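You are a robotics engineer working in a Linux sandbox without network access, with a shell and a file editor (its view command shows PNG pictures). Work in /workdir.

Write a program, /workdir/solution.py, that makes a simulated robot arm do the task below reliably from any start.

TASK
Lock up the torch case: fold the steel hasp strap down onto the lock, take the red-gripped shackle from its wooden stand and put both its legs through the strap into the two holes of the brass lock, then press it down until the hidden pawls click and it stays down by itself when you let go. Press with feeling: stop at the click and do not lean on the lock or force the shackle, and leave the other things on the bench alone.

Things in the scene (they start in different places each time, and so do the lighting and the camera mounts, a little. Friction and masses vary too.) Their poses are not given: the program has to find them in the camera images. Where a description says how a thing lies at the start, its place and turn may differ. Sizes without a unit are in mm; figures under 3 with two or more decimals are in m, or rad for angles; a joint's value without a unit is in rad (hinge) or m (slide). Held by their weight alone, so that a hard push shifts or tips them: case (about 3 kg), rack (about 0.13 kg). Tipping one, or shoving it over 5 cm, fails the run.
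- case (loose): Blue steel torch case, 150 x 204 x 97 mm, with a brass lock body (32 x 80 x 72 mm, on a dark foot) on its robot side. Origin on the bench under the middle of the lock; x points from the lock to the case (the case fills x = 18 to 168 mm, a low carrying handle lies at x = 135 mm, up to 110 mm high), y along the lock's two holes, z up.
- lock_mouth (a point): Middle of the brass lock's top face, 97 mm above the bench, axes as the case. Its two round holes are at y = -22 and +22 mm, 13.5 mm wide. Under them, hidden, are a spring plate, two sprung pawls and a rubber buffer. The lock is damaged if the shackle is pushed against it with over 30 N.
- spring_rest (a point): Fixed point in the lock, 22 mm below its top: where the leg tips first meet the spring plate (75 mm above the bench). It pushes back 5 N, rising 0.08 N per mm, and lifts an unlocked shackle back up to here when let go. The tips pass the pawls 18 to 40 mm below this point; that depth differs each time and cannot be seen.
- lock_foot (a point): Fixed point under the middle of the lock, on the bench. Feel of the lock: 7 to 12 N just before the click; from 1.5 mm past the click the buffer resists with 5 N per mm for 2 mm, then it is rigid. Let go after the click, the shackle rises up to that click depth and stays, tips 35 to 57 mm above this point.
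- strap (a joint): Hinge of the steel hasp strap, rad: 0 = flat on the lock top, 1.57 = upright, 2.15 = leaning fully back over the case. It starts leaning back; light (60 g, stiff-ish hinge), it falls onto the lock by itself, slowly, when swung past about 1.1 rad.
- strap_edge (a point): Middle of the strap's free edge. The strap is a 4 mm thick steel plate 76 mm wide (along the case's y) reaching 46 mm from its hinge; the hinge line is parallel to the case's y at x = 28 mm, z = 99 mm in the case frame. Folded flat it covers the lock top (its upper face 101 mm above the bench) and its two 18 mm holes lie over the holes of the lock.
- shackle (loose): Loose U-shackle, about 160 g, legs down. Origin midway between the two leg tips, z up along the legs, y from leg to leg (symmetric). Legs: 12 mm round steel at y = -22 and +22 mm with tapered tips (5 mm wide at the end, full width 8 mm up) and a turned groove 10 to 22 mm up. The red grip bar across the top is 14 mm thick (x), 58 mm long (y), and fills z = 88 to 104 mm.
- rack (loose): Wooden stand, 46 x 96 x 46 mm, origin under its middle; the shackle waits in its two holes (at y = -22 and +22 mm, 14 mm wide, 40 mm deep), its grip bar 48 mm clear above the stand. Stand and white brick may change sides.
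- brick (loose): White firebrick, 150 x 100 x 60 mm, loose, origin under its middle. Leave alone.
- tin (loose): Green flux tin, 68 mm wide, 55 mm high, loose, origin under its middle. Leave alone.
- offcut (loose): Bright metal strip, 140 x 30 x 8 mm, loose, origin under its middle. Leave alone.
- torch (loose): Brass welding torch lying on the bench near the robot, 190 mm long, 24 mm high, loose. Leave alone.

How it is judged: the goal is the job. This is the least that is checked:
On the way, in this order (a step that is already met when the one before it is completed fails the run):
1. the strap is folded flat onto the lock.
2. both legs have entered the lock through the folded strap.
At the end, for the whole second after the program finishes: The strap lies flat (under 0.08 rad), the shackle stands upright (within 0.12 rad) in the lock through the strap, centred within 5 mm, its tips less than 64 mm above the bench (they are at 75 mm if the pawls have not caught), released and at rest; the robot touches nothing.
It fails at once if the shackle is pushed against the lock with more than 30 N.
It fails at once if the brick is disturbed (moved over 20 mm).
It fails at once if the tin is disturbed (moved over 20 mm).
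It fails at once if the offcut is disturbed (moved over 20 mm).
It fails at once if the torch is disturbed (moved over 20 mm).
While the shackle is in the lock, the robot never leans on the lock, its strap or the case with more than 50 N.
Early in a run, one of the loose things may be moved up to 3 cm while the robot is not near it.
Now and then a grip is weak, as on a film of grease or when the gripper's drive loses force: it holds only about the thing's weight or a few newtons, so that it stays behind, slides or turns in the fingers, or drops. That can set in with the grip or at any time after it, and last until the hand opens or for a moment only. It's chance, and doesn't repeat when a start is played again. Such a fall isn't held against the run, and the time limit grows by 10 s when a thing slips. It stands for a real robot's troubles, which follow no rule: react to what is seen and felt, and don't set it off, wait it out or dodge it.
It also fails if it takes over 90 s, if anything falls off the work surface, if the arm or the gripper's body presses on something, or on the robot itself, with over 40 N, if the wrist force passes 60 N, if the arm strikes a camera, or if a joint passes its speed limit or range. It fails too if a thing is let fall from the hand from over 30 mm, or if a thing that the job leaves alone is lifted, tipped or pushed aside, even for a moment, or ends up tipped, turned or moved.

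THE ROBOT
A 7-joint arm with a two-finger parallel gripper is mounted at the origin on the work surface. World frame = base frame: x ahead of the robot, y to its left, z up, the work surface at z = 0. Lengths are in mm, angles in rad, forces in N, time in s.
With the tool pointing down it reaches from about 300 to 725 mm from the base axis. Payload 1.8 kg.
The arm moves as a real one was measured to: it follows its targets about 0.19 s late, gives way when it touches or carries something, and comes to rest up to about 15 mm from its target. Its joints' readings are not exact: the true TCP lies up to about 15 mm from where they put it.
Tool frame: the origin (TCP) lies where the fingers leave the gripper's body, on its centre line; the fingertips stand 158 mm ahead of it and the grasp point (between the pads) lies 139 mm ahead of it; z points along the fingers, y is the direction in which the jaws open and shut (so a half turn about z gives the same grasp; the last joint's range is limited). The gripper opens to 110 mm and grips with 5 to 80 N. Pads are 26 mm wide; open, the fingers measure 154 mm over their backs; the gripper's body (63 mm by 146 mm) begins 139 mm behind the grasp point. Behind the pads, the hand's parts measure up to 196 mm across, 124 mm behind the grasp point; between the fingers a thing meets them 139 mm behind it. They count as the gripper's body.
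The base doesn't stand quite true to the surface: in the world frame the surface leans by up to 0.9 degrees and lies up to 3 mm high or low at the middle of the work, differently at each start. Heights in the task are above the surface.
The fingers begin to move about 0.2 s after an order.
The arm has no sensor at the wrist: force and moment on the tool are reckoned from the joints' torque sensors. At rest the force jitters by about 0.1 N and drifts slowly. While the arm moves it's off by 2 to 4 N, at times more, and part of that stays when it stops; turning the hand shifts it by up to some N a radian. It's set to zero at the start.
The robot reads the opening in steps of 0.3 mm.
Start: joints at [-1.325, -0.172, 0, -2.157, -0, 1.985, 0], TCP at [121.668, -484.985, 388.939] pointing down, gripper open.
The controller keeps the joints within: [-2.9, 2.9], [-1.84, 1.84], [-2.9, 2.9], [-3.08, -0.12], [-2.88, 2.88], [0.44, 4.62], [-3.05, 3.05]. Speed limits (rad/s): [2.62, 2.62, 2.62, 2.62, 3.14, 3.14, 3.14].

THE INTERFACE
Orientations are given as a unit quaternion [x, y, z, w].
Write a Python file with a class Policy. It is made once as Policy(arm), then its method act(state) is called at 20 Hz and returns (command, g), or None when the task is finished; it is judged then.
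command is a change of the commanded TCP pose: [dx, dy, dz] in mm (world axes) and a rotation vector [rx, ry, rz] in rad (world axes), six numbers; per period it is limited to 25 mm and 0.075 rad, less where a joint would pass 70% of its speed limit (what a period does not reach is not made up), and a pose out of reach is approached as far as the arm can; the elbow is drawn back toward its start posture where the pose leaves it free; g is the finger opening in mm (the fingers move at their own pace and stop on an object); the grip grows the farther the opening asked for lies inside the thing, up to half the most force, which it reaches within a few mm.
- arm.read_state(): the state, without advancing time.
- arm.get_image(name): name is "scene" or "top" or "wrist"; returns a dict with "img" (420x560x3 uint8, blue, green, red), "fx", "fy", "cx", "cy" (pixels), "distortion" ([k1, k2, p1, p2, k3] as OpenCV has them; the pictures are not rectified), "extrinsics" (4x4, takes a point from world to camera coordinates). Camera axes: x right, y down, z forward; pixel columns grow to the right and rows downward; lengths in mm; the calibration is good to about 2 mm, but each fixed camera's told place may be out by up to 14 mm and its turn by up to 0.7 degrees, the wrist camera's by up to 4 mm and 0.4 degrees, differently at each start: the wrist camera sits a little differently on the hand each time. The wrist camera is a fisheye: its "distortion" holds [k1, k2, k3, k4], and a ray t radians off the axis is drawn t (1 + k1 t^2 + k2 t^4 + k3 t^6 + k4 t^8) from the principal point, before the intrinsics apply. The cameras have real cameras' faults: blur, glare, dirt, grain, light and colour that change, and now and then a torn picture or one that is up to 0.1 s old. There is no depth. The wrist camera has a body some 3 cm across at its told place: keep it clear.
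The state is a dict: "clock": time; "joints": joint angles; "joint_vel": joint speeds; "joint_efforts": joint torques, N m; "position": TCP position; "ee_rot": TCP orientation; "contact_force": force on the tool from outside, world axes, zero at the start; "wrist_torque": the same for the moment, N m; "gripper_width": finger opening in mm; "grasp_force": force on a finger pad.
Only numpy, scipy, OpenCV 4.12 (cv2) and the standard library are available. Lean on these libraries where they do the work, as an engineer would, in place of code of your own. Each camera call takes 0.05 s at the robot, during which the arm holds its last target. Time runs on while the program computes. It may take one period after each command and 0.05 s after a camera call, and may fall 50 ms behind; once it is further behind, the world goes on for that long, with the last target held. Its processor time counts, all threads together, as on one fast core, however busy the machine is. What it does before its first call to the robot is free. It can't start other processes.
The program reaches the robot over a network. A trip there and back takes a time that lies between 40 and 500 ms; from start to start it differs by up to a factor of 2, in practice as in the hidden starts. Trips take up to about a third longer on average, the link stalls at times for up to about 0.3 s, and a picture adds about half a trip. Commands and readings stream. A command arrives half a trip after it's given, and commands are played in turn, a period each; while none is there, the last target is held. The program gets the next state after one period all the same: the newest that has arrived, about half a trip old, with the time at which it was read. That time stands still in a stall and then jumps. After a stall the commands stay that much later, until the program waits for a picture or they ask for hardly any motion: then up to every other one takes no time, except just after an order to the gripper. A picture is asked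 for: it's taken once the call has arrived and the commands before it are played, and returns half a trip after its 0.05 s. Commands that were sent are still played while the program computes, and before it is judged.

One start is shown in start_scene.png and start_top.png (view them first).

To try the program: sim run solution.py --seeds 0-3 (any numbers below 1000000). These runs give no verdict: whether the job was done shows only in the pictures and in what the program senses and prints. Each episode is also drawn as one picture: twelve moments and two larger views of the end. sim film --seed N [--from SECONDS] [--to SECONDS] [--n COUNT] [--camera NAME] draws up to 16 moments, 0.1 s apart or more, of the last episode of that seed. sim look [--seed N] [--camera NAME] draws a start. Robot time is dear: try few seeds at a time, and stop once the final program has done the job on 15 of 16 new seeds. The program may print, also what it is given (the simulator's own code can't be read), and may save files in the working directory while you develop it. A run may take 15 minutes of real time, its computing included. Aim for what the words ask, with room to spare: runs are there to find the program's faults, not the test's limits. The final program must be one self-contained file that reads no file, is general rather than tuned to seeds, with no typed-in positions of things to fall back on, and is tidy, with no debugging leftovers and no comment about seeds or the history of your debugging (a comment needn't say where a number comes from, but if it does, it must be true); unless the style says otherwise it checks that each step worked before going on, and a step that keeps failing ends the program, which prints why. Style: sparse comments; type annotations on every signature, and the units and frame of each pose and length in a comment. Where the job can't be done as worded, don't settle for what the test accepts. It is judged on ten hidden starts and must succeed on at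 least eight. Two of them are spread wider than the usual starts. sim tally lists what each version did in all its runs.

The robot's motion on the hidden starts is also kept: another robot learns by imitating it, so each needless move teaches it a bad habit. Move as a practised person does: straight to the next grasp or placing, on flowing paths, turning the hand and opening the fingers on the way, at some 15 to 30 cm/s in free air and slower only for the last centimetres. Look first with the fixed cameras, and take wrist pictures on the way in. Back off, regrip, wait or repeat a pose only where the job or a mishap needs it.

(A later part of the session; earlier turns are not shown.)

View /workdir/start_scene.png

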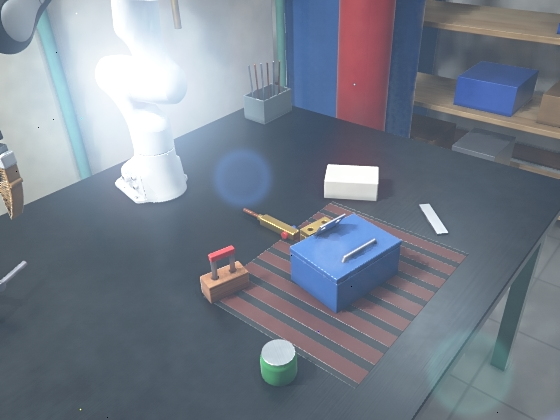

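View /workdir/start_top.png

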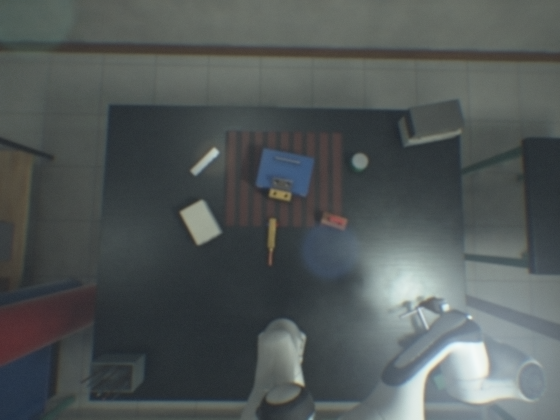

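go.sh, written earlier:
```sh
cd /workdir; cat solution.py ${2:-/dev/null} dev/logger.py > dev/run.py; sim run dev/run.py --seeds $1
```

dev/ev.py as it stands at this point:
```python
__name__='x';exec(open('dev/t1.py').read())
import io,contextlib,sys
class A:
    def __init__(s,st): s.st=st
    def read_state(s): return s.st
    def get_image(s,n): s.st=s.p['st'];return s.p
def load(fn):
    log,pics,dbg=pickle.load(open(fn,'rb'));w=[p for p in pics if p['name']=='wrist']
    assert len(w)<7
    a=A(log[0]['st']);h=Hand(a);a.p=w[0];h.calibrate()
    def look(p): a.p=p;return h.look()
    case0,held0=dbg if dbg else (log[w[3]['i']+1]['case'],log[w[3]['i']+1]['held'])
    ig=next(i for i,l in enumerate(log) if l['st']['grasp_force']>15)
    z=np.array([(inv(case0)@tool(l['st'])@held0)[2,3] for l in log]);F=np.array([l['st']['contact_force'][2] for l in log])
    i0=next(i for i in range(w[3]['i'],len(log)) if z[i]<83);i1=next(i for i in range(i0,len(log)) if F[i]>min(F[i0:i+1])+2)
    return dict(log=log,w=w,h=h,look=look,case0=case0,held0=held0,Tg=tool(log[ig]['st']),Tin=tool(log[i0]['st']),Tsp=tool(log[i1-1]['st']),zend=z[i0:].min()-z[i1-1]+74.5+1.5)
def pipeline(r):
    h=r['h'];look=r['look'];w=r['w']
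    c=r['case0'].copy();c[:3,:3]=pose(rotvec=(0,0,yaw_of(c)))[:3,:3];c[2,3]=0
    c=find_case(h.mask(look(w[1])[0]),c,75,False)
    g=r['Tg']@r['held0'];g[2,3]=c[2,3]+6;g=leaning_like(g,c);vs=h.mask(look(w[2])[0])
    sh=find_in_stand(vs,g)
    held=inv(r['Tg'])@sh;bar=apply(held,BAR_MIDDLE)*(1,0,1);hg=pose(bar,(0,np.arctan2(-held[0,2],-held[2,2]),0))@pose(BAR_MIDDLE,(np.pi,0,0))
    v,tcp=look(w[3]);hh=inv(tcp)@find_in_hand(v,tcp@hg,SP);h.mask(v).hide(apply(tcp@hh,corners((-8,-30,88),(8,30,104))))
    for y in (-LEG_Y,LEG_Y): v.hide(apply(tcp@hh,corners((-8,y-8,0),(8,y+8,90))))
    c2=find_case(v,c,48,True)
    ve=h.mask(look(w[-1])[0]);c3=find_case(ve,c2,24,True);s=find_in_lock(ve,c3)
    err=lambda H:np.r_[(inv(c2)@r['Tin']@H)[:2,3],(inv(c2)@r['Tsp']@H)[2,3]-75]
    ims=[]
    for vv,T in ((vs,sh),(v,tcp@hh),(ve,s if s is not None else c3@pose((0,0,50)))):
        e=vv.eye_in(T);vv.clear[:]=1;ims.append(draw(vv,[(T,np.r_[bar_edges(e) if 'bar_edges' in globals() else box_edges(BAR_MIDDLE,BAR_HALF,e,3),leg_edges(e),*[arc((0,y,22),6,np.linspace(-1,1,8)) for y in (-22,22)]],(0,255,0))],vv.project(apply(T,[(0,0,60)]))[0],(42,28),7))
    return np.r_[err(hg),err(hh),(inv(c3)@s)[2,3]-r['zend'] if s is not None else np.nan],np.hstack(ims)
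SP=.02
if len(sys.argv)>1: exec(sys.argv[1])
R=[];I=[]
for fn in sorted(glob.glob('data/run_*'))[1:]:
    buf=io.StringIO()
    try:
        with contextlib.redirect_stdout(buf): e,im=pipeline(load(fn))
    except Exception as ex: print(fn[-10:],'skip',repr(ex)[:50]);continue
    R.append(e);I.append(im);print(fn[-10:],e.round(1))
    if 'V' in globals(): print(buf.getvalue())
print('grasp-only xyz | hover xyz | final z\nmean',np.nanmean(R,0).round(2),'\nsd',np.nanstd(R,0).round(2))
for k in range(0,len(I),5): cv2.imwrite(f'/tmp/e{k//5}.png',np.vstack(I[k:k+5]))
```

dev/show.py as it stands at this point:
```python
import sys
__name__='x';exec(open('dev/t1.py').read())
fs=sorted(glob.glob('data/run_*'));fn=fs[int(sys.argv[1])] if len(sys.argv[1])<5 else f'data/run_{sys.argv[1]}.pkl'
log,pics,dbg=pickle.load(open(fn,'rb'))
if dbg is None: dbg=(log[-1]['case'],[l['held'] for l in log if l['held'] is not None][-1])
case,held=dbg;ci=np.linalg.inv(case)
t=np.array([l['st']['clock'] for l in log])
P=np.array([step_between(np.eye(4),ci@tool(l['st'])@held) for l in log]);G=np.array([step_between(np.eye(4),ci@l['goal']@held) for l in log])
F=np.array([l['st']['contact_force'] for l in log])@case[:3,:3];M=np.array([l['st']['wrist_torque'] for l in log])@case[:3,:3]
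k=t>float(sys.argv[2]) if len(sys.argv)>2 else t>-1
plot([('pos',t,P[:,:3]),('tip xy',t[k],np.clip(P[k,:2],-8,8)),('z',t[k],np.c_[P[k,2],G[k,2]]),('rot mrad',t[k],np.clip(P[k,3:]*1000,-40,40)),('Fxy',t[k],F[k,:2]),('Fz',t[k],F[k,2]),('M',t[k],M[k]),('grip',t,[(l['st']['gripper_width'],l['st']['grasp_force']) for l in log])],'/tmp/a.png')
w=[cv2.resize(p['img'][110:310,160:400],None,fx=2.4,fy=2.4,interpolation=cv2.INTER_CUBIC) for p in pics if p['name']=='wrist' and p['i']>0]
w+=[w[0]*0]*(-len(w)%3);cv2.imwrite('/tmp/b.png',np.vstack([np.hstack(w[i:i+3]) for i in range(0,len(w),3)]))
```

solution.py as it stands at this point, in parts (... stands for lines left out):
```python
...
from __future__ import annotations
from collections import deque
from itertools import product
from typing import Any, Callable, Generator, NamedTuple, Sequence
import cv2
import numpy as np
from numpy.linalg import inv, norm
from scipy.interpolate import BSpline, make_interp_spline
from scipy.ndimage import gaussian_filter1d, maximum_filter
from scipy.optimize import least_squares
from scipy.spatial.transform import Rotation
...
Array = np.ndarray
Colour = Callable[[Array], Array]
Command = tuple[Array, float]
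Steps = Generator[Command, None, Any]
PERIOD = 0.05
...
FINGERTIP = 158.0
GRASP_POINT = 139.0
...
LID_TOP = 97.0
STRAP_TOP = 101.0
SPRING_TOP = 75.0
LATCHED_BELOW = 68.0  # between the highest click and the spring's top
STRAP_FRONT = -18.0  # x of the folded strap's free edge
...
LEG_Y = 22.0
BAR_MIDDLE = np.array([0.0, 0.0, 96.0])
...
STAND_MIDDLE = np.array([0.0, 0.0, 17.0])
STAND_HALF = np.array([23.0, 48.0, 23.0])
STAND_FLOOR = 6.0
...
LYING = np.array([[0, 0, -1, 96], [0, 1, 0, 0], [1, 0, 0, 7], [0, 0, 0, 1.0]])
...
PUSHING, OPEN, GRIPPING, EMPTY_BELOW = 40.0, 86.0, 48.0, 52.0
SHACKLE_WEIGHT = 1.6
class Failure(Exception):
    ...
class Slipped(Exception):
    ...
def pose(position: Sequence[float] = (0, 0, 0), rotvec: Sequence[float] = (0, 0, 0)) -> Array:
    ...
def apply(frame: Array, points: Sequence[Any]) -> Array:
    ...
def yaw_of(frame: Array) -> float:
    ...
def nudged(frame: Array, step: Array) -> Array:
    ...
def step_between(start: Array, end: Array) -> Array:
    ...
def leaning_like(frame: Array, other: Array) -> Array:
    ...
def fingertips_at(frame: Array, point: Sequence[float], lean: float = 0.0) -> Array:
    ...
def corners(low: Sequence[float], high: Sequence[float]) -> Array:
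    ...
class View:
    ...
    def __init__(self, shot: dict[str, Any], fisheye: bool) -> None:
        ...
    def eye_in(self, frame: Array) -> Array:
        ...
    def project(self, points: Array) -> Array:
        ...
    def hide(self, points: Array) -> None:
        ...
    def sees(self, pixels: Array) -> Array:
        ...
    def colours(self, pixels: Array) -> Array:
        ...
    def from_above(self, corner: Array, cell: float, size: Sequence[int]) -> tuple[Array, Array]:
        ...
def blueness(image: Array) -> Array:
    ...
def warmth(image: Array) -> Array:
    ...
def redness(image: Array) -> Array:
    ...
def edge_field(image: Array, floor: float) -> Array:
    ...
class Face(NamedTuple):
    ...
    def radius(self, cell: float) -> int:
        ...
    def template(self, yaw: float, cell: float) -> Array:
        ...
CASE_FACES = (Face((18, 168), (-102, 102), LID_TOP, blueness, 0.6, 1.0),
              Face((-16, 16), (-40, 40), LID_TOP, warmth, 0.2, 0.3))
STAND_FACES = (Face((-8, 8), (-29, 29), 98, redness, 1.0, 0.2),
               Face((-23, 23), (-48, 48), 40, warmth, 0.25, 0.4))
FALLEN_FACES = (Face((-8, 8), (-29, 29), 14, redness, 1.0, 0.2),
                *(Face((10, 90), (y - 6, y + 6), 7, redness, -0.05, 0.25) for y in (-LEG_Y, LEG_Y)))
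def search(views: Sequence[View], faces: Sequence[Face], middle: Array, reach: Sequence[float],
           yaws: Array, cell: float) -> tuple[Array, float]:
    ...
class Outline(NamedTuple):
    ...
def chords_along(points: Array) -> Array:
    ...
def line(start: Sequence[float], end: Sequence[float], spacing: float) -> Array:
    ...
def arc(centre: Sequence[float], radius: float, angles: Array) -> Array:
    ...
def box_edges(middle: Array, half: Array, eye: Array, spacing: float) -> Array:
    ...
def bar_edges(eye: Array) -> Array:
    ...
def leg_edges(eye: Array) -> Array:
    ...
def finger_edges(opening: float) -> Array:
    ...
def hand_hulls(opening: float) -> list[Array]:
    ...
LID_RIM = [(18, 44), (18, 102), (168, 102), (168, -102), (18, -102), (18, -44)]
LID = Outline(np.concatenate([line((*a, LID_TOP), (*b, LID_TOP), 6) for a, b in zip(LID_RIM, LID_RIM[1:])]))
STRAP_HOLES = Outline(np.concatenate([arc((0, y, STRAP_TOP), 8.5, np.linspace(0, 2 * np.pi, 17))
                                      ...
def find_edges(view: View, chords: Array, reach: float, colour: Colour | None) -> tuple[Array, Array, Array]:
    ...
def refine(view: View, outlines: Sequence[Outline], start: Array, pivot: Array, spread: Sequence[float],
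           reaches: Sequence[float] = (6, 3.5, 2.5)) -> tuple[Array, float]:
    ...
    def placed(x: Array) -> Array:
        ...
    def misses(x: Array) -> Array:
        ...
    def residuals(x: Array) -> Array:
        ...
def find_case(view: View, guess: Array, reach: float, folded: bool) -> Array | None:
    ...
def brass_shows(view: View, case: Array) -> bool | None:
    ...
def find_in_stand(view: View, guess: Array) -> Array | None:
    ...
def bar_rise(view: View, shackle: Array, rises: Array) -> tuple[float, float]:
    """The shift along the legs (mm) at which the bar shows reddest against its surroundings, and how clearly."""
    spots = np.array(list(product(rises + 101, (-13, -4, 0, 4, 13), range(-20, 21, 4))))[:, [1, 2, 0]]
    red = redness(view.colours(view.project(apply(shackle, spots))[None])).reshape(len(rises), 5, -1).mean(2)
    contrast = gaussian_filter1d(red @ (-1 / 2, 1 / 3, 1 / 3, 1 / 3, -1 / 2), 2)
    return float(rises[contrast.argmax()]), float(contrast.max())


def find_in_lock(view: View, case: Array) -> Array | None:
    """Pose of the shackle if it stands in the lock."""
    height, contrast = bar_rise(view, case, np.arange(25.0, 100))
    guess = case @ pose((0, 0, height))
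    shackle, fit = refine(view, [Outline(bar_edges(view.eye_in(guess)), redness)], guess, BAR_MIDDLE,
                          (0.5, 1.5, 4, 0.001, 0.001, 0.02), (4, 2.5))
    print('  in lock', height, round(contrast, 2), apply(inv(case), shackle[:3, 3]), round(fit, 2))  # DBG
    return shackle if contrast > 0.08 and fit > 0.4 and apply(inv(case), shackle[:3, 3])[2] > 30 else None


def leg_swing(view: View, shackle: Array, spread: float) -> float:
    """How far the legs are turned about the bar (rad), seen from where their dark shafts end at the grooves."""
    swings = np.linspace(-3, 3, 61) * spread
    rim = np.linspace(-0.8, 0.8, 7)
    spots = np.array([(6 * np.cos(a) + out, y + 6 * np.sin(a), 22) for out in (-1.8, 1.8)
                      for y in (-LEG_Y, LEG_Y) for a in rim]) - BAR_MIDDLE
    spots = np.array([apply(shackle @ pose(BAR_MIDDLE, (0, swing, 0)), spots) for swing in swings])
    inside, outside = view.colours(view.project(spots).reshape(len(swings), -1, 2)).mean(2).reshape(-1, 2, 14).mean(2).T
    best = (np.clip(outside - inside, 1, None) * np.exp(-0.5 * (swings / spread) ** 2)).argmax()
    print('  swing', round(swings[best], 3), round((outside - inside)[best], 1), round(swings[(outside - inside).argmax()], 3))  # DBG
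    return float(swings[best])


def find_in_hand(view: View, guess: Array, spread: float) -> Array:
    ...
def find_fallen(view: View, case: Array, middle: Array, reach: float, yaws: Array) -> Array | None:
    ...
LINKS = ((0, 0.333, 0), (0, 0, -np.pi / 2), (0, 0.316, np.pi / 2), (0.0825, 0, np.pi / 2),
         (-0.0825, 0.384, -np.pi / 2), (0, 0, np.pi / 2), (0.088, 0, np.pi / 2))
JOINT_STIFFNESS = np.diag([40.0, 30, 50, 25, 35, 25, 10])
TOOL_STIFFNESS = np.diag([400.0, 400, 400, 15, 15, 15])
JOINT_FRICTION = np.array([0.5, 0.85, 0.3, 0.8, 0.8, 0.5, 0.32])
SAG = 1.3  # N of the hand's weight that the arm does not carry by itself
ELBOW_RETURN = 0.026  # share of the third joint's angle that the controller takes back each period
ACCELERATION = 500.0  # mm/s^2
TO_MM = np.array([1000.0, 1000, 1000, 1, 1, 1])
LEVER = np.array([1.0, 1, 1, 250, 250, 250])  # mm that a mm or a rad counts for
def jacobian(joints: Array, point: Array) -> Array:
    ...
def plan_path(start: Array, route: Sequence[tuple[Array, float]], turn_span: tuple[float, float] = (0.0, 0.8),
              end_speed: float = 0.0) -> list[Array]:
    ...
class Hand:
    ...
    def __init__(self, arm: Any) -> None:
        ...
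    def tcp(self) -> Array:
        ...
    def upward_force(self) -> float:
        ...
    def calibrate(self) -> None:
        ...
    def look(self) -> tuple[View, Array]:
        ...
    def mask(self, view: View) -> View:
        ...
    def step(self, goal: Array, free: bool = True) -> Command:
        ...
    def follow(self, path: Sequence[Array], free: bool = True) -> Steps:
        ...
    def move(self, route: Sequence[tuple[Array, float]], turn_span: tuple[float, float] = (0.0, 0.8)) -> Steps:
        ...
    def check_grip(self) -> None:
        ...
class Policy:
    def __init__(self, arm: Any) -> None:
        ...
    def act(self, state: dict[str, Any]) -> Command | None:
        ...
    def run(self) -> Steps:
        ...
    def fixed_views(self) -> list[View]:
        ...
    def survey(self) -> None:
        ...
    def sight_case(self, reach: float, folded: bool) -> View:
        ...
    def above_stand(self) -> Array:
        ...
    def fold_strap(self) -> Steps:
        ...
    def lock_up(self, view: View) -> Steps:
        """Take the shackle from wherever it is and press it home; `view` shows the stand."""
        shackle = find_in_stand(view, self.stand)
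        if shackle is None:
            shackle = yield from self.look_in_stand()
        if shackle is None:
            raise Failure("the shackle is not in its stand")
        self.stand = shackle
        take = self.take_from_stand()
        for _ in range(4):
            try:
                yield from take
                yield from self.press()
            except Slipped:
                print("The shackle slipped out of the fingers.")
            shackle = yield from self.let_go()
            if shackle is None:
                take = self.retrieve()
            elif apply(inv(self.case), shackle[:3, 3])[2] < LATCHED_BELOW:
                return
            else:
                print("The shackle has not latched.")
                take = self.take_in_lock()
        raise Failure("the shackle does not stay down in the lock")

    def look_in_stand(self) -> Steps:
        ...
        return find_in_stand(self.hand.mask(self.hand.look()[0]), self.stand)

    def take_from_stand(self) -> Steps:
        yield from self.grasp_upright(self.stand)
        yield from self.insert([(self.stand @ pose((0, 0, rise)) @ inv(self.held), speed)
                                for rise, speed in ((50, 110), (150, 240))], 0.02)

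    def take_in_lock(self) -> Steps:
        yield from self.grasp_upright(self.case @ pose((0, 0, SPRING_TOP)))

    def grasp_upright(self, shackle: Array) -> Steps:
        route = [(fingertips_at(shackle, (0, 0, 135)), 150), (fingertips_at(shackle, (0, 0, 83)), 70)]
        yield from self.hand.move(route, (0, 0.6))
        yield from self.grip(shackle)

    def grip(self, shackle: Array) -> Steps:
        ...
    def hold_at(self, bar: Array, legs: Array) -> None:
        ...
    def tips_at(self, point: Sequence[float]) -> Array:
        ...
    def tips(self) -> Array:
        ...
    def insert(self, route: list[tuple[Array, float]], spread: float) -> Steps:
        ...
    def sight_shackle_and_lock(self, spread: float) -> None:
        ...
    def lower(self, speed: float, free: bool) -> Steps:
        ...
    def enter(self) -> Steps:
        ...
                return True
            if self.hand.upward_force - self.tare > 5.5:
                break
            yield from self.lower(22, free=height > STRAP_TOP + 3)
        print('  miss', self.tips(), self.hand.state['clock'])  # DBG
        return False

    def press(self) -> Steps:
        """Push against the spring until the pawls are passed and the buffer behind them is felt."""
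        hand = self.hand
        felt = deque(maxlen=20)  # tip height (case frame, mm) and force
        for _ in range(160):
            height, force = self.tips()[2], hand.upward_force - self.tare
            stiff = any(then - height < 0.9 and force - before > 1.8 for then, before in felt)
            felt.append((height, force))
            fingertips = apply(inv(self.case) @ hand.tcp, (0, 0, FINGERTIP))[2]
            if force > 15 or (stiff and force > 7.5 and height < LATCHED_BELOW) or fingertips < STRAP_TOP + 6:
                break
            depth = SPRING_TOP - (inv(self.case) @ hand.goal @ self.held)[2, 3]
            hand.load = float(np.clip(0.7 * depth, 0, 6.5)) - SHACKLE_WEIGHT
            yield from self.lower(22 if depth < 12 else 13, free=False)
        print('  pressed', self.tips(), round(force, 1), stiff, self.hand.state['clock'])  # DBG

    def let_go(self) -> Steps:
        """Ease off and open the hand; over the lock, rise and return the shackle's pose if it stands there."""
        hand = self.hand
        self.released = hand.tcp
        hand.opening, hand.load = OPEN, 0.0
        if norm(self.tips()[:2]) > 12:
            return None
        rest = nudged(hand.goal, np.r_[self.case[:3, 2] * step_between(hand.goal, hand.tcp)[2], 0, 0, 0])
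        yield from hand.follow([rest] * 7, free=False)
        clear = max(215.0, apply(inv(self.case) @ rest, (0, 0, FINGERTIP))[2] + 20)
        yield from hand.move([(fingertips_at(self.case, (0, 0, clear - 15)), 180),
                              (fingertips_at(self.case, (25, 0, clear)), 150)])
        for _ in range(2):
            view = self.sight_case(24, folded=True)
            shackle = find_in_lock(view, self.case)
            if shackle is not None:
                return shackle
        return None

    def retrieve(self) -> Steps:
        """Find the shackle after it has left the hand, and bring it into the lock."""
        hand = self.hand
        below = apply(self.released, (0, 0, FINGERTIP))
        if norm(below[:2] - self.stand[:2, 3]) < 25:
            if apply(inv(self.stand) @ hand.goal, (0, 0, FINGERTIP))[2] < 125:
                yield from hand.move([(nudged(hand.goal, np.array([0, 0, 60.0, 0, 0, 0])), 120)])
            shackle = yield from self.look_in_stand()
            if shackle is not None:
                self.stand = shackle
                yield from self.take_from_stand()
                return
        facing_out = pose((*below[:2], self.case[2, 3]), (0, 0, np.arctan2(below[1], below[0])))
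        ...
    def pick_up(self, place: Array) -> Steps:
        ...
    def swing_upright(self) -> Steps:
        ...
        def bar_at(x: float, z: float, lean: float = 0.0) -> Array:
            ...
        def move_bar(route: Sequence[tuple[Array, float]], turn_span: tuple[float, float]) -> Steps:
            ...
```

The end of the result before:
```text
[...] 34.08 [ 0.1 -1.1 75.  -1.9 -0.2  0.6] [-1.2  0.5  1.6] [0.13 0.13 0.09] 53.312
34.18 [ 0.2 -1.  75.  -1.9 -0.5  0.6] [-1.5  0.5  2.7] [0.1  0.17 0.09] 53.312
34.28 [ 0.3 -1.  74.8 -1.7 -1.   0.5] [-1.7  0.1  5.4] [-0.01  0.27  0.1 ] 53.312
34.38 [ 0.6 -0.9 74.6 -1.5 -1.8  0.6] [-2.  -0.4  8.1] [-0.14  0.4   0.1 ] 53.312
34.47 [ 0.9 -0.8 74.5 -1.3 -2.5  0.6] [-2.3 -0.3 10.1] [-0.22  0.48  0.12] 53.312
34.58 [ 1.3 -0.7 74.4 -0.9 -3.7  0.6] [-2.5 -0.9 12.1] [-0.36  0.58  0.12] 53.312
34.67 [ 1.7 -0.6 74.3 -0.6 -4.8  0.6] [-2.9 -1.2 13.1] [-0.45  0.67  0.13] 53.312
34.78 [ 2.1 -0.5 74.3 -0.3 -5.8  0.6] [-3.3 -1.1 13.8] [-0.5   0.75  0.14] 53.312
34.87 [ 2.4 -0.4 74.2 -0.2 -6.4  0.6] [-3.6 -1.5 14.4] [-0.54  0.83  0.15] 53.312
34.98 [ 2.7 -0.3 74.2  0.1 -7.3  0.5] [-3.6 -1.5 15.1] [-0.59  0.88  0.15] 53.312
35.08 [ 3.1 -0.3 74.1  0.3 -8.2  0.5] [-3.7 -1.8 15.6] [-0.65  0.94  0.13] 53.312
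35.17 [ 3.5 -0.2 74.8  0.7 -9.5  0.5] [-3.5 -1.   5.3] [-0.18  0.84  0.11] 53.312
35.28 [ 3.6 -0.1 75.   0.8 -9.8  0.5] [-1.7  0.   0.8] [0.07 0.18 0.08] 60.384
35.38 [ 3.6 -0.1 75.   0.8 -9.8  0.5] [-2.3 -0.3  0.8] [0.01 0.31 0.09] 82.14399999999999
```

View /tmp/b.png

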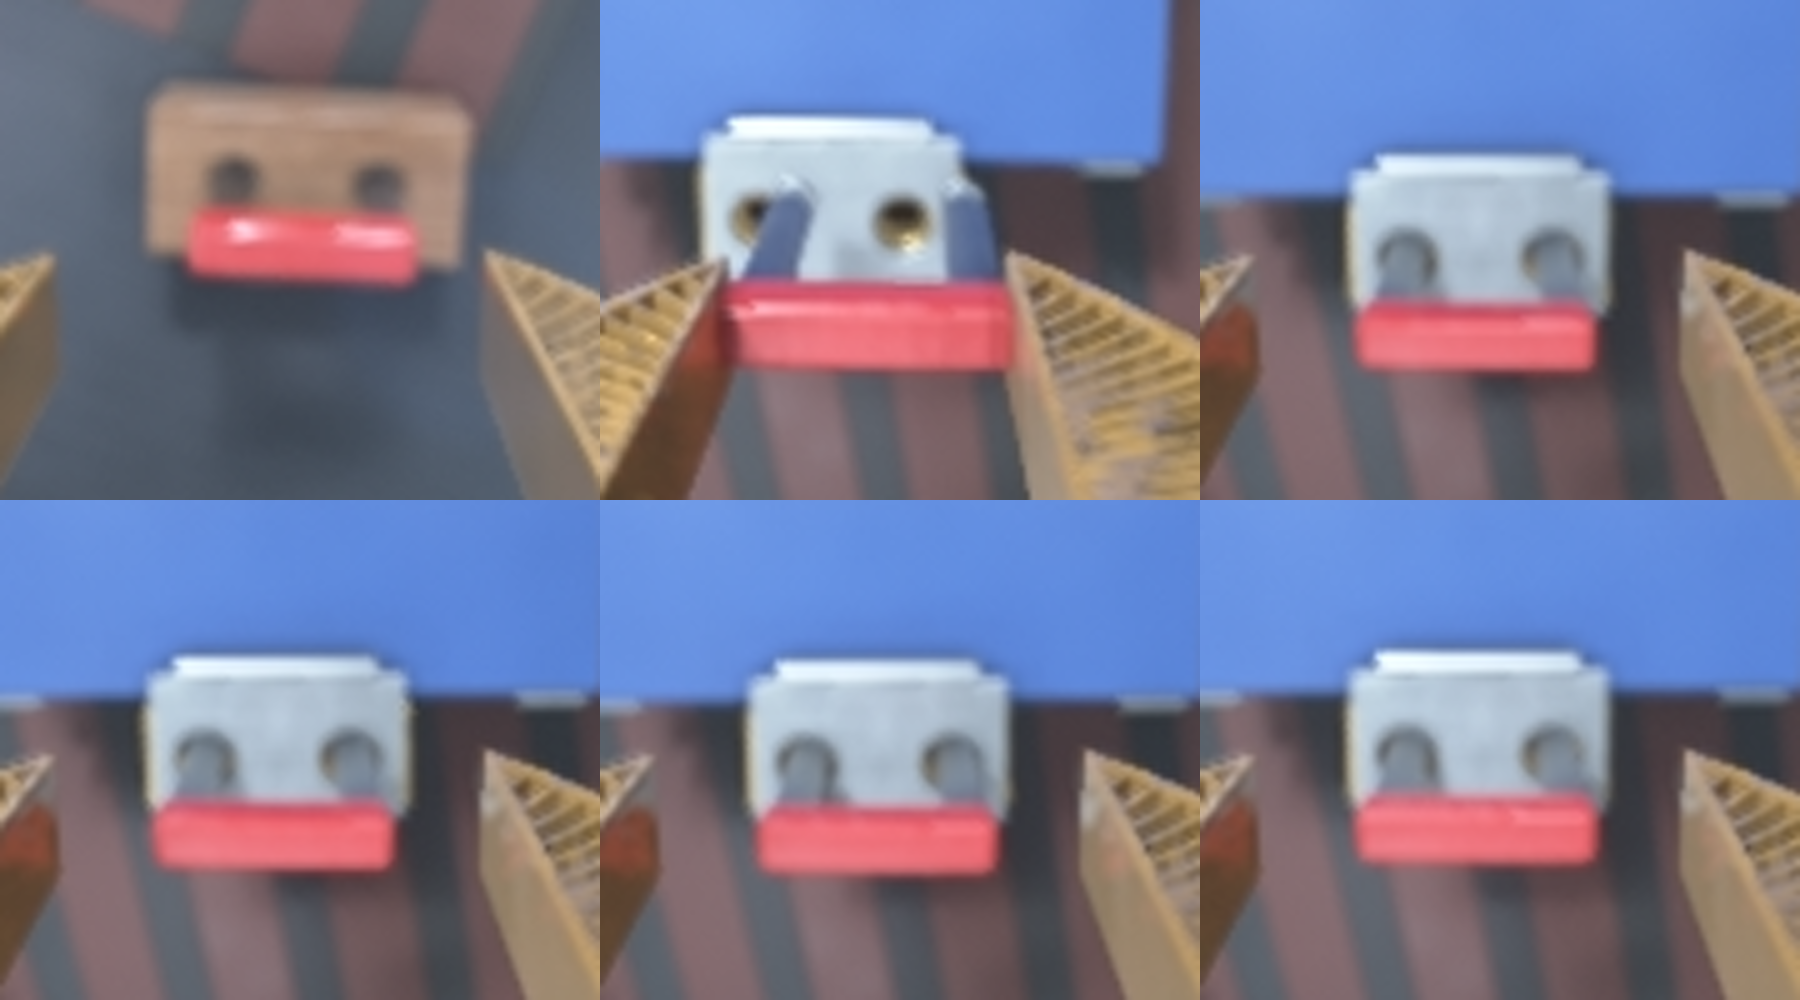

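```bash
cd /workdir; python3 - <<'E'
s=open('solution.py').read()
def rep(a,b,new):
    global s
    i=s.index(a);j=s.index(b,i) if b else len(s);s=s[:i]+new+s[j:]
rep("    def press(","    def let_go",'''    def press(self) -> Steps:
        """Push against the spring; returns True once the pawls are passed and the buffer behind them is felt."""
        hand = self.hand
        felt = deque(maxlen=20)  # tip height (case frame, mm) and force
        for _ in range(160):
            height, force = self.tips()[2], hand.upward_force - self.tare
            stopped = force > 15 or (force > 7.5 and any(then - height < 0.9 and force - before > 1.8
                                                         for then, before in felt))
            felt.append((height, force))
            if stopped and height < LATCHED_BELOW:
                print('  pressed', self.tips(), round(force, 1), self.hand.state['clock'])  # DBG
                return True
            if stopped:
                if not (yield from self.work_free()):
                    break
                felt.clear()
            sliding_in_hand = height < 55 and max(before for _, before in felt) < 3.5
            if sliding_in_hand or apply(inv(self.case) @ hand.tcp, (0, 0, FINGERTIP))[2] < STRAP_TOP + 4:
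                break
            depth = SPRING_TOP - (inv(self.case) @ hand.goal @ self.held)[2, 3]
            hand.load = float(np.clip(0.5 * (depth + 1), 0, 6.5)) - SHACKLE_WEIGHT
            yield from self.lower(14, free=False)
        print('  not pressed', self.tips(), round(force, 1), self.hand.state['clock'])  # DBG
        return False

    def work_free(self) -> Steps:
        """The grooves in the legs can catch on the holes' rims: circle under light pressure until they drop in."""
        hand = self.hand
        print("The legs have caught on the rim.")
        middle, caught_at = hand.goal, self.tips()[2]
        for time in np.arange(0, 6, PERIOD):
            force = hand.upward_force - self.tare
            if self.tips()[2] < caught_at - 2.5 and force < 9:
                print('  free', time, self.tips(), force)  # DBG
                yield from hand.follow(plan_path(hand.goal, [(middle, 15)]), free=False)
                return True
            middle = pose(self.case[:3, 2] * 2 * PERIOD * (force - 9)) @ middle
            radius, angle = min(8 * time, 3 + time), np.pi * (1 + max(time - 0.6, 0))
            offset = self.case[:3, :2] @ (radius * np.array([np.cos(angle), np.sin(angle)]))
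            yield from hand.follow([pose(offset) @ middle], free=False)
        return False

''')
rep("def find_in_lock","def leg_swing",'''def find_in_lock(view: View, case: Array, clicked: bool) -> tuple[Array, bool] | None:
    """If the shackle stands in the lock: its pose, and whether it stays down.

    Up on the spring it can lean and so look lower than it is; then the felt click and the bar's size decide.
    """
    height, contrast = bar_rise(view, case, np.arange(20.0, 110))
    guess = case @ pose((0, 0, height))
    bar = [Outline(bar_edges(view.eye_in(guess)), redness)]
    upright, fit = refine(view, bar, guess, BAR_MIDDLE, (0.5, 1.5, 4, 0.001, 0.001, 0.02), (4, 2.5))
    height = apply(inv(case), upright[:3, 3])[2]
    eye, neck = view.eye_in(guess), np.array([0, 0, 15.0])
    lean = (SPRING_TOP - height) * eye[0] / (eye[2] - BAR_MIDDLE[2]) / (BAR_MIDDLE - neck)[2]
    guess = case @ pose(neck + (0, 0, SPRING_TOP), (0, lean, 0)) @ pose(-neck)
    leaning, leaning_fit = refine(view, bar, guess, neck, (0.1, 1.5, 0.1, 0.01, 0.02, 0.02), (4, 2.5))
    print('  in lock', round(contrast, 2), apply(inv(case), upright[:3, 3]), round(fit, 2), 'lean', round(lean, 3), round(leaning_fit, 2))  # DBG
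    if contrast < 0.08 or max(fit, leaning_fit) < 0.4 or height < 30:
        return None
    if height < LATCHED_BELOW and (clicked or fit > leaning_fit + 0.1):
        return upright, True
    return leaning, False


''')
rep("        for _ in range(4):\n            try","        raise Failure(\"the shackle does not stay",'''        for _ in range(5):
            try:
                yield from take
                clicked = yield from self.press()
            except Slipped:
                print("The shackle slipped out of the fingers.")
                clicked = False
            found = yield from self.let_go(clicked)
            if found is None:
                take = self.retrieve()
                continue
            shackle, latched = found
            if latched:
                return
            print("The shackle has not latched.")
            take = self.take_in_lock(shackle)
''')
rep("    def take_in_lock","    def grasp_upright",'''    def take_in_lock(self, shackle: Array) -> Steps:
        yield from self.grasp_upright(shackle)
        yield from self.hand.follow(plan_path(self.hand.goal, [(self.tips_at((0, 0, SPRING_TOP + 1)), 25)]), free=False)

''')
s=s.replace("def let_go(self) -> Steps:","def let_go(self, clicked: bool) -> Steps:").replace("over the lock, rise and return the shackle's pose if it stands there.","over the lock, rise and return what find_in_lock sees.")
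s=s.replace("""            view = self.sight_case(24, folded=True)
            shackle = find_in_lock(view, self.case)
            if shackle is not None:
                return shackle
""","""            view = self.sight_case(24, folded=True)
            found = find_in_lock(view, self.case, clicked)
            if found is not None:
                return found
""")
open('solution.py','w').write(s)
s=open('dev/ev.py').read()
s=s.replace("s=find_in_lock(ve,c3)","s=find_in_lock(ve,c3,True)[0]")
open('dev/ev.py','w').write(s)
E
bash dev/go.sh 7 | grep -v "fingers\|picture"; python3 dev/show.py -1 17
```

View /tmp/a.png

```text
seed 7: ran (70.68 s, 0.59 s of it while the program computed)
  peaks (forces smoothed over 0.04 s; joint_speed as a share of its limit): {'wrist_N': 12.99, 'joint_speed': 0.39}
  printed:
      survey [640.  78.   0.] -0.2 1.18 [ 420. -190.    6.] 0.39 1.01
      case [633.465  66.593   3.951] [-0.001 -0.003 -0.17 ] 1.25 0.94
      brass 0.41 1.0   brass 1.11 1.0 [228.449 238.406 236.715] [ 99. 112. 118.] 0.12633024 0.0
      stand [ 422.163 -197.336   12.98 ] 0.361 1.19 0.68 0.83
      grasp [  0.367  -0.693 142.967] 55.216 40.00138104627922
      in hand -3.0 0.83 [ 1.269 -0.24  -1.413  0.    -0.    -0.001] 0.69
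      swing -0.01 42.4 -0.024
      case [634.023  64.691   3.105] [-0.002 -0.005 -0.177] 1.27 0.89
      entered [-1.618 -0.34  87.246] 18.3833
    The legs have caught on the rim.
      not pressed [ 2.598 -0.683 82.324] 7.6 24.9833
      case [633.708  64.685   3.408] [-0.001 -0.007 -0.175] 1.36 0.85
      in lock 0.81 [ 0.232  0.455 78.708] 0.58 lean -0.017 0.44
    The shackle has not latched.
      grasp [ -0.355   2.843 145.434] 55.216 40.00286421021883
    The legs have caught on the rim.
      not pressed [ 2.036 -1.29  74.515] 8.0 35.6
      case [633.924  64.661   3.395] [ 0.    -0.009 -0.175] 1.38 0.85
      in lock 0.87 [ 0.121  0.886 77.607] 0.58 lean -0.011 0.54
    The shackle has not latched.
      grasp [ -0.525   1.892 145.224] 55.216 39.99708827577706
    The legs have caught on the rim.
      not pressed [ 2.11  -0.041 74.558] 7.6 46.1
      case [634.126  64.806   3.23 ] [ 0.001 -0.01  -0.175] 1.38 0.84
      in lock 0.82 [ 0.245  0.741 78.175] 0.58 lean -0.014 0.54
    The shackle has not latched.
      grasp [ -0.694   1.963 144.722] 55.216 39.99794312403537
    The legs have caught on the rim.
      not pressed [ 2.022 -0.208 74.562] 7.8 56.6833
      case [634.157  64.778   3.085] [ 0.001 -0.011 -0.176] 1.36 0.85
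      in lock 0.8 [ 0.2    0.666 77.397] 0.54 lean -0.011 0.54
    The shackle has not latched.
      grasp [ -0.603   1.754 144.645] 55.216 39.998606554290745
    The legs have caught on the rim.
      not pressed [ 1.928 -0.244 74.581] 7.7 67.45
      case [634.146  64.781   2.986] [ 0.001 -0.012 -0.175] 1.37 0.84
      in lock 0.81 [ 0.216  0.76  77.274] 0.54 lean -0.01 0.5
    The shackle has not latched.
    Stopped: the shackle does not stay down in the lock.
    log 1799219485238352804
1 run
```

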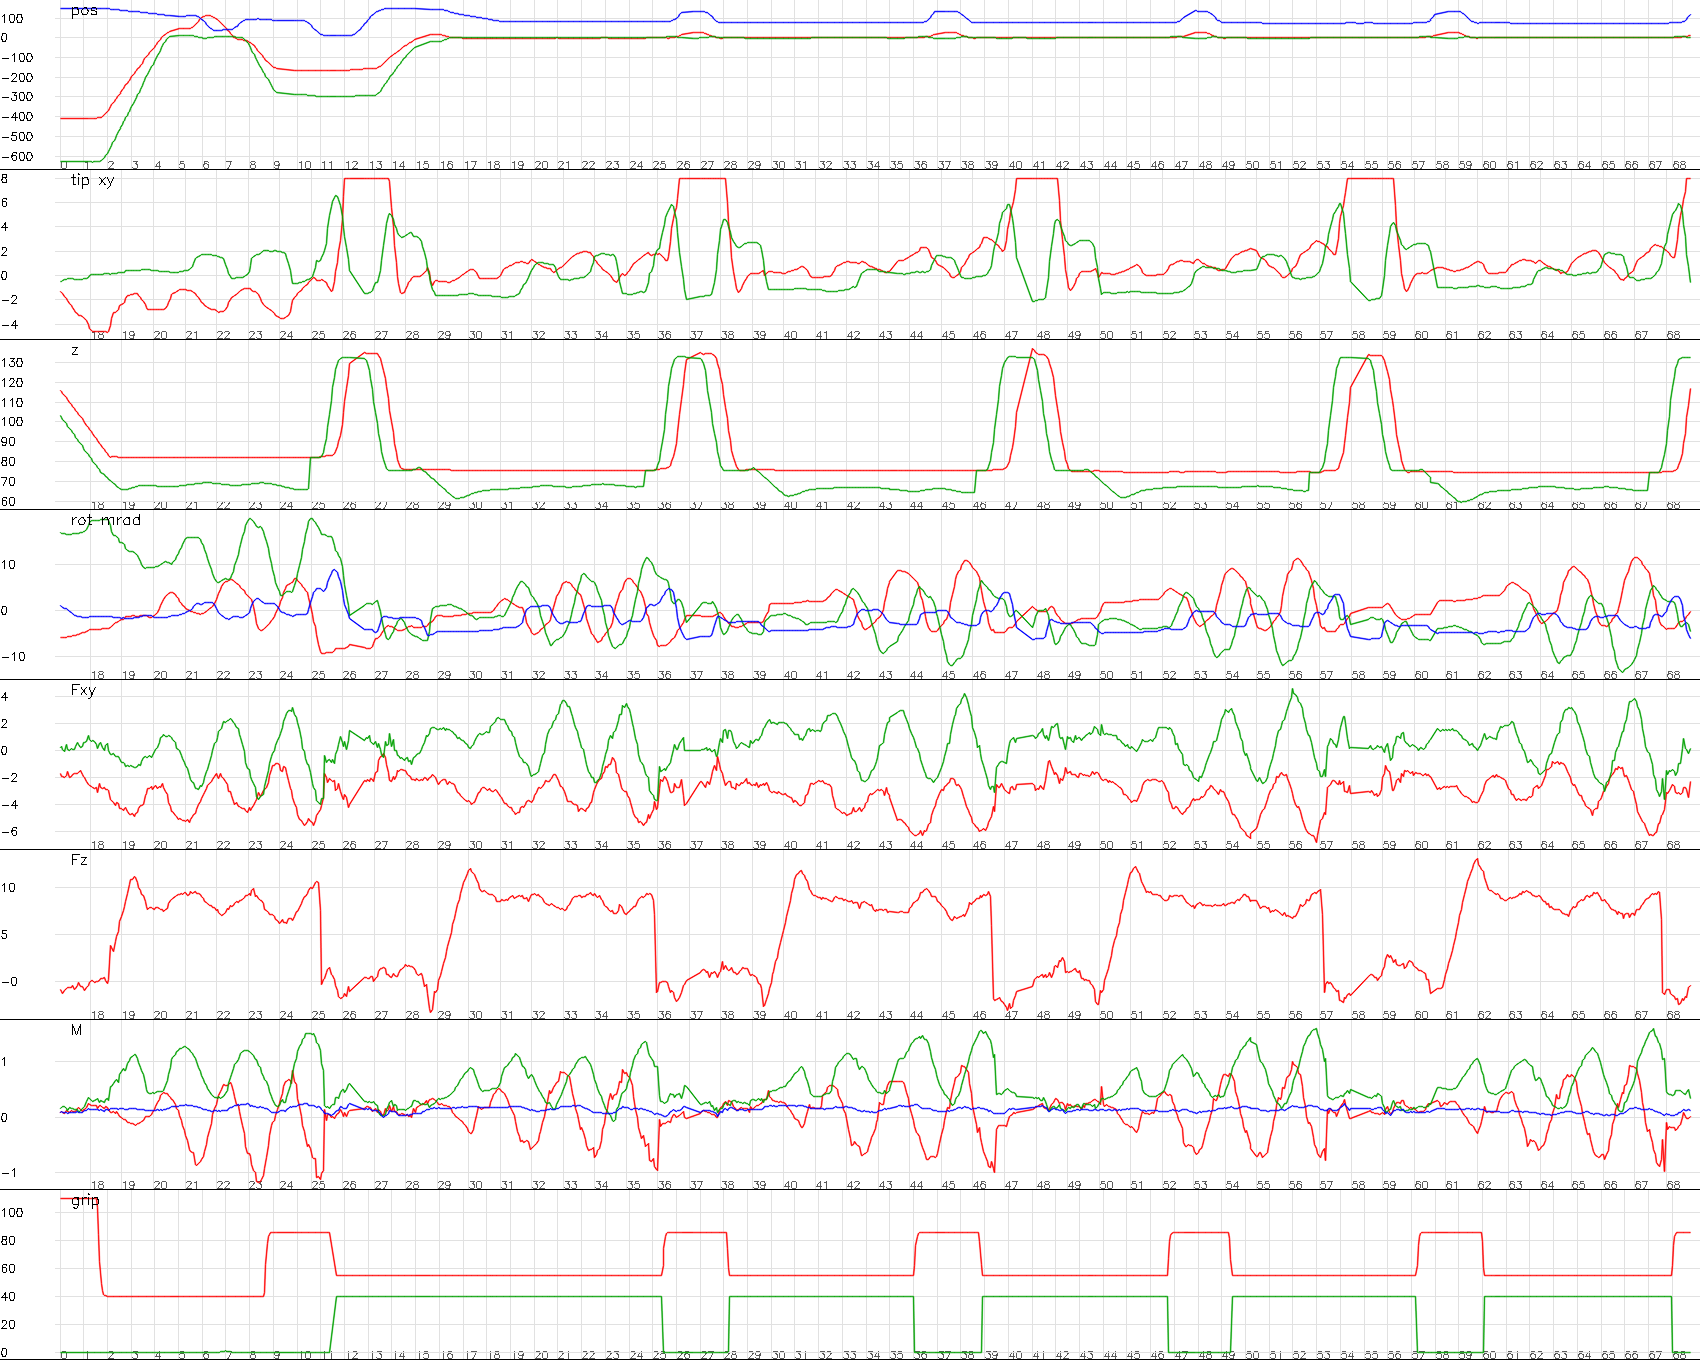

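```bash
cd /workdir; python3 - <<'E'
s=open('solution.py').read()
s=s.replace("""        middle, caught_at = hand.goal, self.tips()[2]
""","""        caught_at, load = self.tips()[2], hand.load
        middle = self.tips_at((0, 0, caught_at))
        hand.load = 8 - SHACKLE_WEIGHT
""").replace("(force - 9))","(force - 8))").replace("min(8 * time, 3 + time), np.pi * (1 + max(time - 0.6, 0))","min(16 * time, 7 + time), np.pi * (1 + 0.8 * max(time - 0.8, 0))").replace("caught_at, load = self.tips()[2], hand.load","caught_at = self.tips()[2]")
s=s.replace("caught_at - 2.5 and force < 9","caught_at - 2")
s=s.replace("for _ in range(5):\n            try","for _ in range(2):\n            try")
open('solution.py','w').write(s)
E
bash dev/go.sh 7 | grep -v "fingers\|picture"; python3 dev/show.py -1 17
```

View /tmp/a.png

```text
seed 7: ran (30.15 s, 0.44 s of it while the program computed)
  peaks (forces smoothed over 0.04 s; joint_speed as a share of its limit): {'wrist_N': 11.79, 'joint_speed': 0.39}
  printed:
      survey [640.  78.   0.] -0.2 1.18 [ 420. -190.    6.] 0.39 1.01
      case [633.389  66.598   3.971] [-0.001 -0.003 -0.17 ] 1.25 0.94
      brass 0.41 1.0   brass 1.11 1.0 [228.312 238.281 236.648] [ 99. 112. 118.] 0.12743722 0.0
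      stand [ 423.308 -197.175   11.034] 0.349 1.19 0.56 0.4
      grasp [  0.286  -0.732 142.828] 55.216 40.00027474772651
      in hand -5.0 0.84 [ 0.258 -0.146  0.083  0.    -0.    -0.001] 0.69
      swing -0.01 43.3 -0.024
      case [633.807  64.694   3.449] [-0.003 -0.004 -0.177] 1.27 0.9
      entered [-1.379 -0.34  86.789] 18.3583
    The legs have caught on the rim.
      free 4.05 [-3.153 -1.096 79.546] 5.725693107034496
      pressed [-0.69   1.074 50.152] 12.3 26.8583
      case [633.443  64.085   3.751] [-0.001 -0.005 -0.171] 1.38 0.87
      in lock 0.79 [-0.053 -0.47  53.073] 0.69 lean 0.088 0.6
    The case is locked.
    log 1799219716168307179
1 run
```

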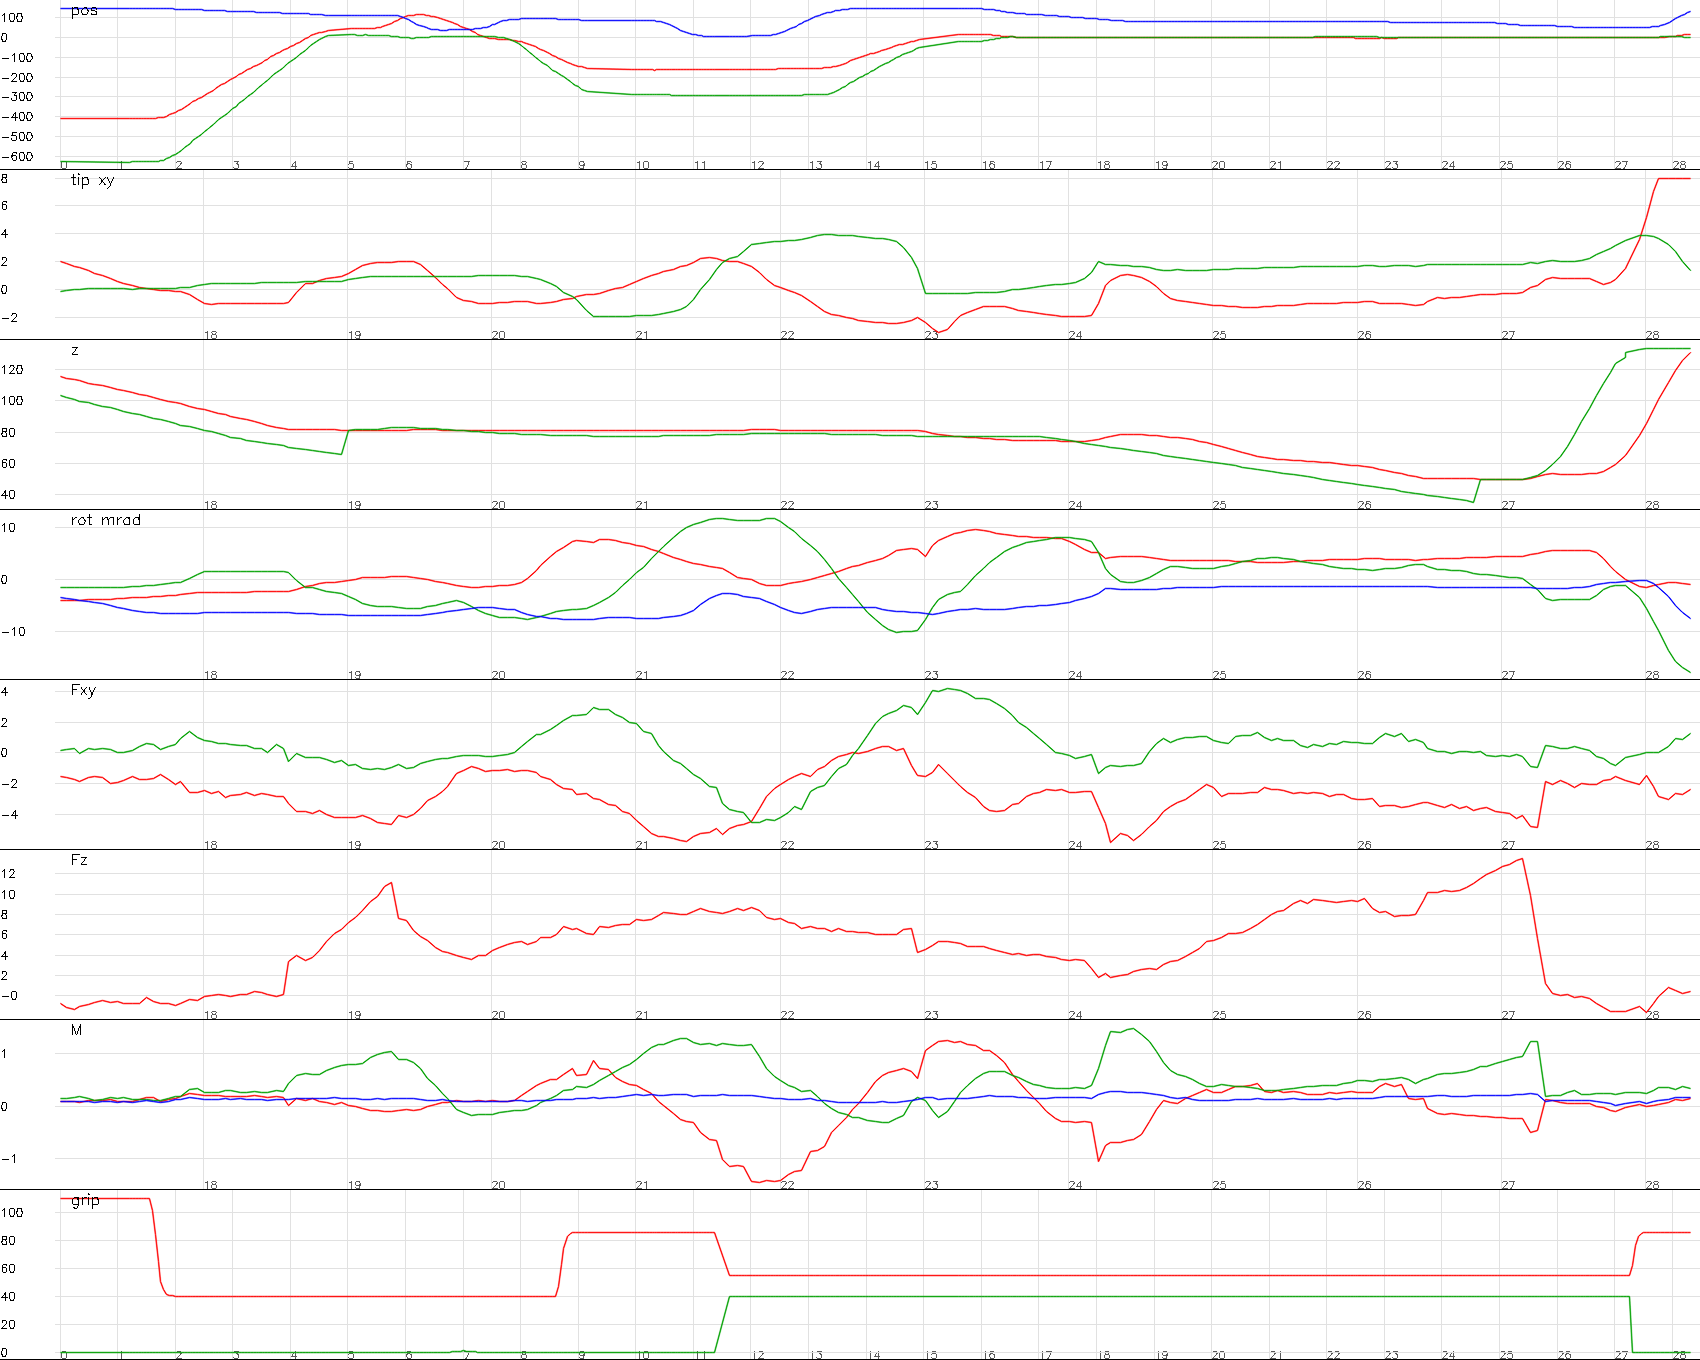

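```bash
cd /workdir; python3 - <<'E'
__name__='x';exec(open('dev/t1.py').read())
for fn in sorted(glob.glob('data/run_*'))[1:]:
    log,pics,dbg=pickle.load(open(fn,'rb'));w=[p for p in pics if p['name']=='wrist']
    if len(w)<5 or fn[-10:-4] in('891409','577809'): continue
    p=w[{'876369':-2,'286853':4}.get(fn[-10:-4],3)]
    case,held=dbg if dbg else (log[p['i']+1]['case'],log[p['i']+1]['held'])
    L=log[p['i']:];P=np.array([(inv(case)@tool(l['st'])@held)[:3,3] for l in L]);F=np.array([l['st']['contact_force'][2] for l in L])
    i0=np.argmax(P[:,2]<86);i1=next(i for i in range(i0,len(L)) if F[i]>min(F[i0:i+1])+2.5);z0=P[i1-1,2]
    idx=[np.argmax(P[:,2]<z0+d) for d in (24,14,10,6,3,.01,-1.5,-4,-8,-14)]
    print(fn[-10:-4],f'{z0:.0f} x',P[idx,0].round(1),'y',P[idx,1].round(1))
E
```

```text
965890 75 x [-3.  -2.4 -2.3 -2.3 -2.6 -2.9 -3.1 -2.2 -2.5 -2.3] y [-1.3  0.1  0.8  0.9  0.9  1.   1.1  1.1  1.2  1.4]
636206 76 x [-3.5 -3.4 -3.5 -3.5 -3.8 -4.  -3.3 -3.6 -3.8 -3.6] y [-1.1  1.5  1.8  1.9  1.9  1.9  1.9  2.   2.1  2.2]
215601 74 x [-0.7 -1.6 -2.1 -2.1 -2.3 -2.5 -2.5 -2.2 -2.4 -2.5] y [-1.  -0.2  0.3  0.4  0.5  0.5  0.5  0.5  0.6  0.7]
233570 72 x [-0.7 -3.7 -4.1 -4.  -4.1 -4.4 -4.3 -4.4 -4.7 -4.8] y [ 0.2 -1.  -1.  -0.8 -0.8 -0.9 -0.8 -0.7 -0.6 -0.4]
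922432 74 x [-1.  -0.8 -1.4 -1.4 -1.6 -1.8 -1.8 -1.5 -1.8 -1.7] y [ 0.9 -0.5 -0.5 -0.5 -0.6 -0.7 -0.7 -0.6 -0.6 -0.5]
876369 65 x [-0.3 -1.5 -2.9 -3.3 -3.6 -3.9 -3.9 -2.9 -3.  -3. ] y [-0.4 -0.5 -0.1 -0.1 -0.1 -0.1 -0.1  0.2  0.3  0.5]
913414 79 x [-1.  -1.6 -2.  -2.  -2.  -2.  -1.  -2.  -2.2 -1.9] y [-0.3  0.5  0.7  0.7  0.8  0.8  1.2  1.3  1.4  1.6]
149929 83 x [ 0.  -1.1 -1.3 -1.3 -1.3 -1.3  2.8  2.2  3.4  0.7] y [-0.8 -0.2  0.   0.1  0.2  0.2 -0.4 -0.7  0.7  0.1]
287580 78 x [-1.5 -1.  -1.5 -1.6 -1.6 -1.6 -1.2 -1.5 -1.9 -1.8] y [-1.1 -0.5 -0.1 -0.2 -0.2 -0.2 -0.2 -0.2 -0.1 -0. ]
411155 74 x [-0.8 -1.4 -2.3 -2.3 -2.4 -2.6 -1.9 -2.3 -2.6 -2.7] y [-0.1 -0.4 -0.3 -0.2 -0.2 -0.1 -0.   0.   0.1  0.2]
550652 76 x [-0.8 -0.3 -0.4 -0.4 -0.4 -0.6  0.1 -0.1 -0.4 -0.1] y [0.2 0.4 1.  1.  1.  1.1 1.3 1.7 1.9 2. ]
428236 76 x [-1.  -0.7 -1.  -1.  -0.9 -1.1 -0.5 -1.  -1.2 -1.2] y [-0.1  2.1  2.4  2.4  2.5  2.4  2.4  2.4  2.5  2.5]
836342 78 x [-1.9 -1.2 -1.3 -1.3 -1.4 -1.4 -1.  -1.3 -1.6 -1.6] y [-0.9  0.5  1.   1.   1.   1.1  1.1  1.3  1.4  1.5]
286853 82 x [-1.4 -1.1 -1.3 -1.3 -1.3 -1.2 -0.3 -1.2 -1.3 -1.2] y [1.7 0.9 1.1 1.1 1.1 1.  1.2 1.3 1.3 1.4]
352804 83 x [-0.1 -1.4 -1.6 -1.6 -1.6 -1.6  3.   1.6  3.5 -7.6] y [ -0.8  -0.5  -0.4  -0.4  -0.3  -0.3   3.1   2.8  -1.8 -50.4]
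307179 82 x [-0.1 -1.1 -1.4 -1.4 -1.4 -1.4 -2.7 -3.2 -1.4 -1.6] y [-0.8 -0.5 -0.4 -0.4 -0.3 -0.3 -1.1 -1.1  0.6  0.7]
```

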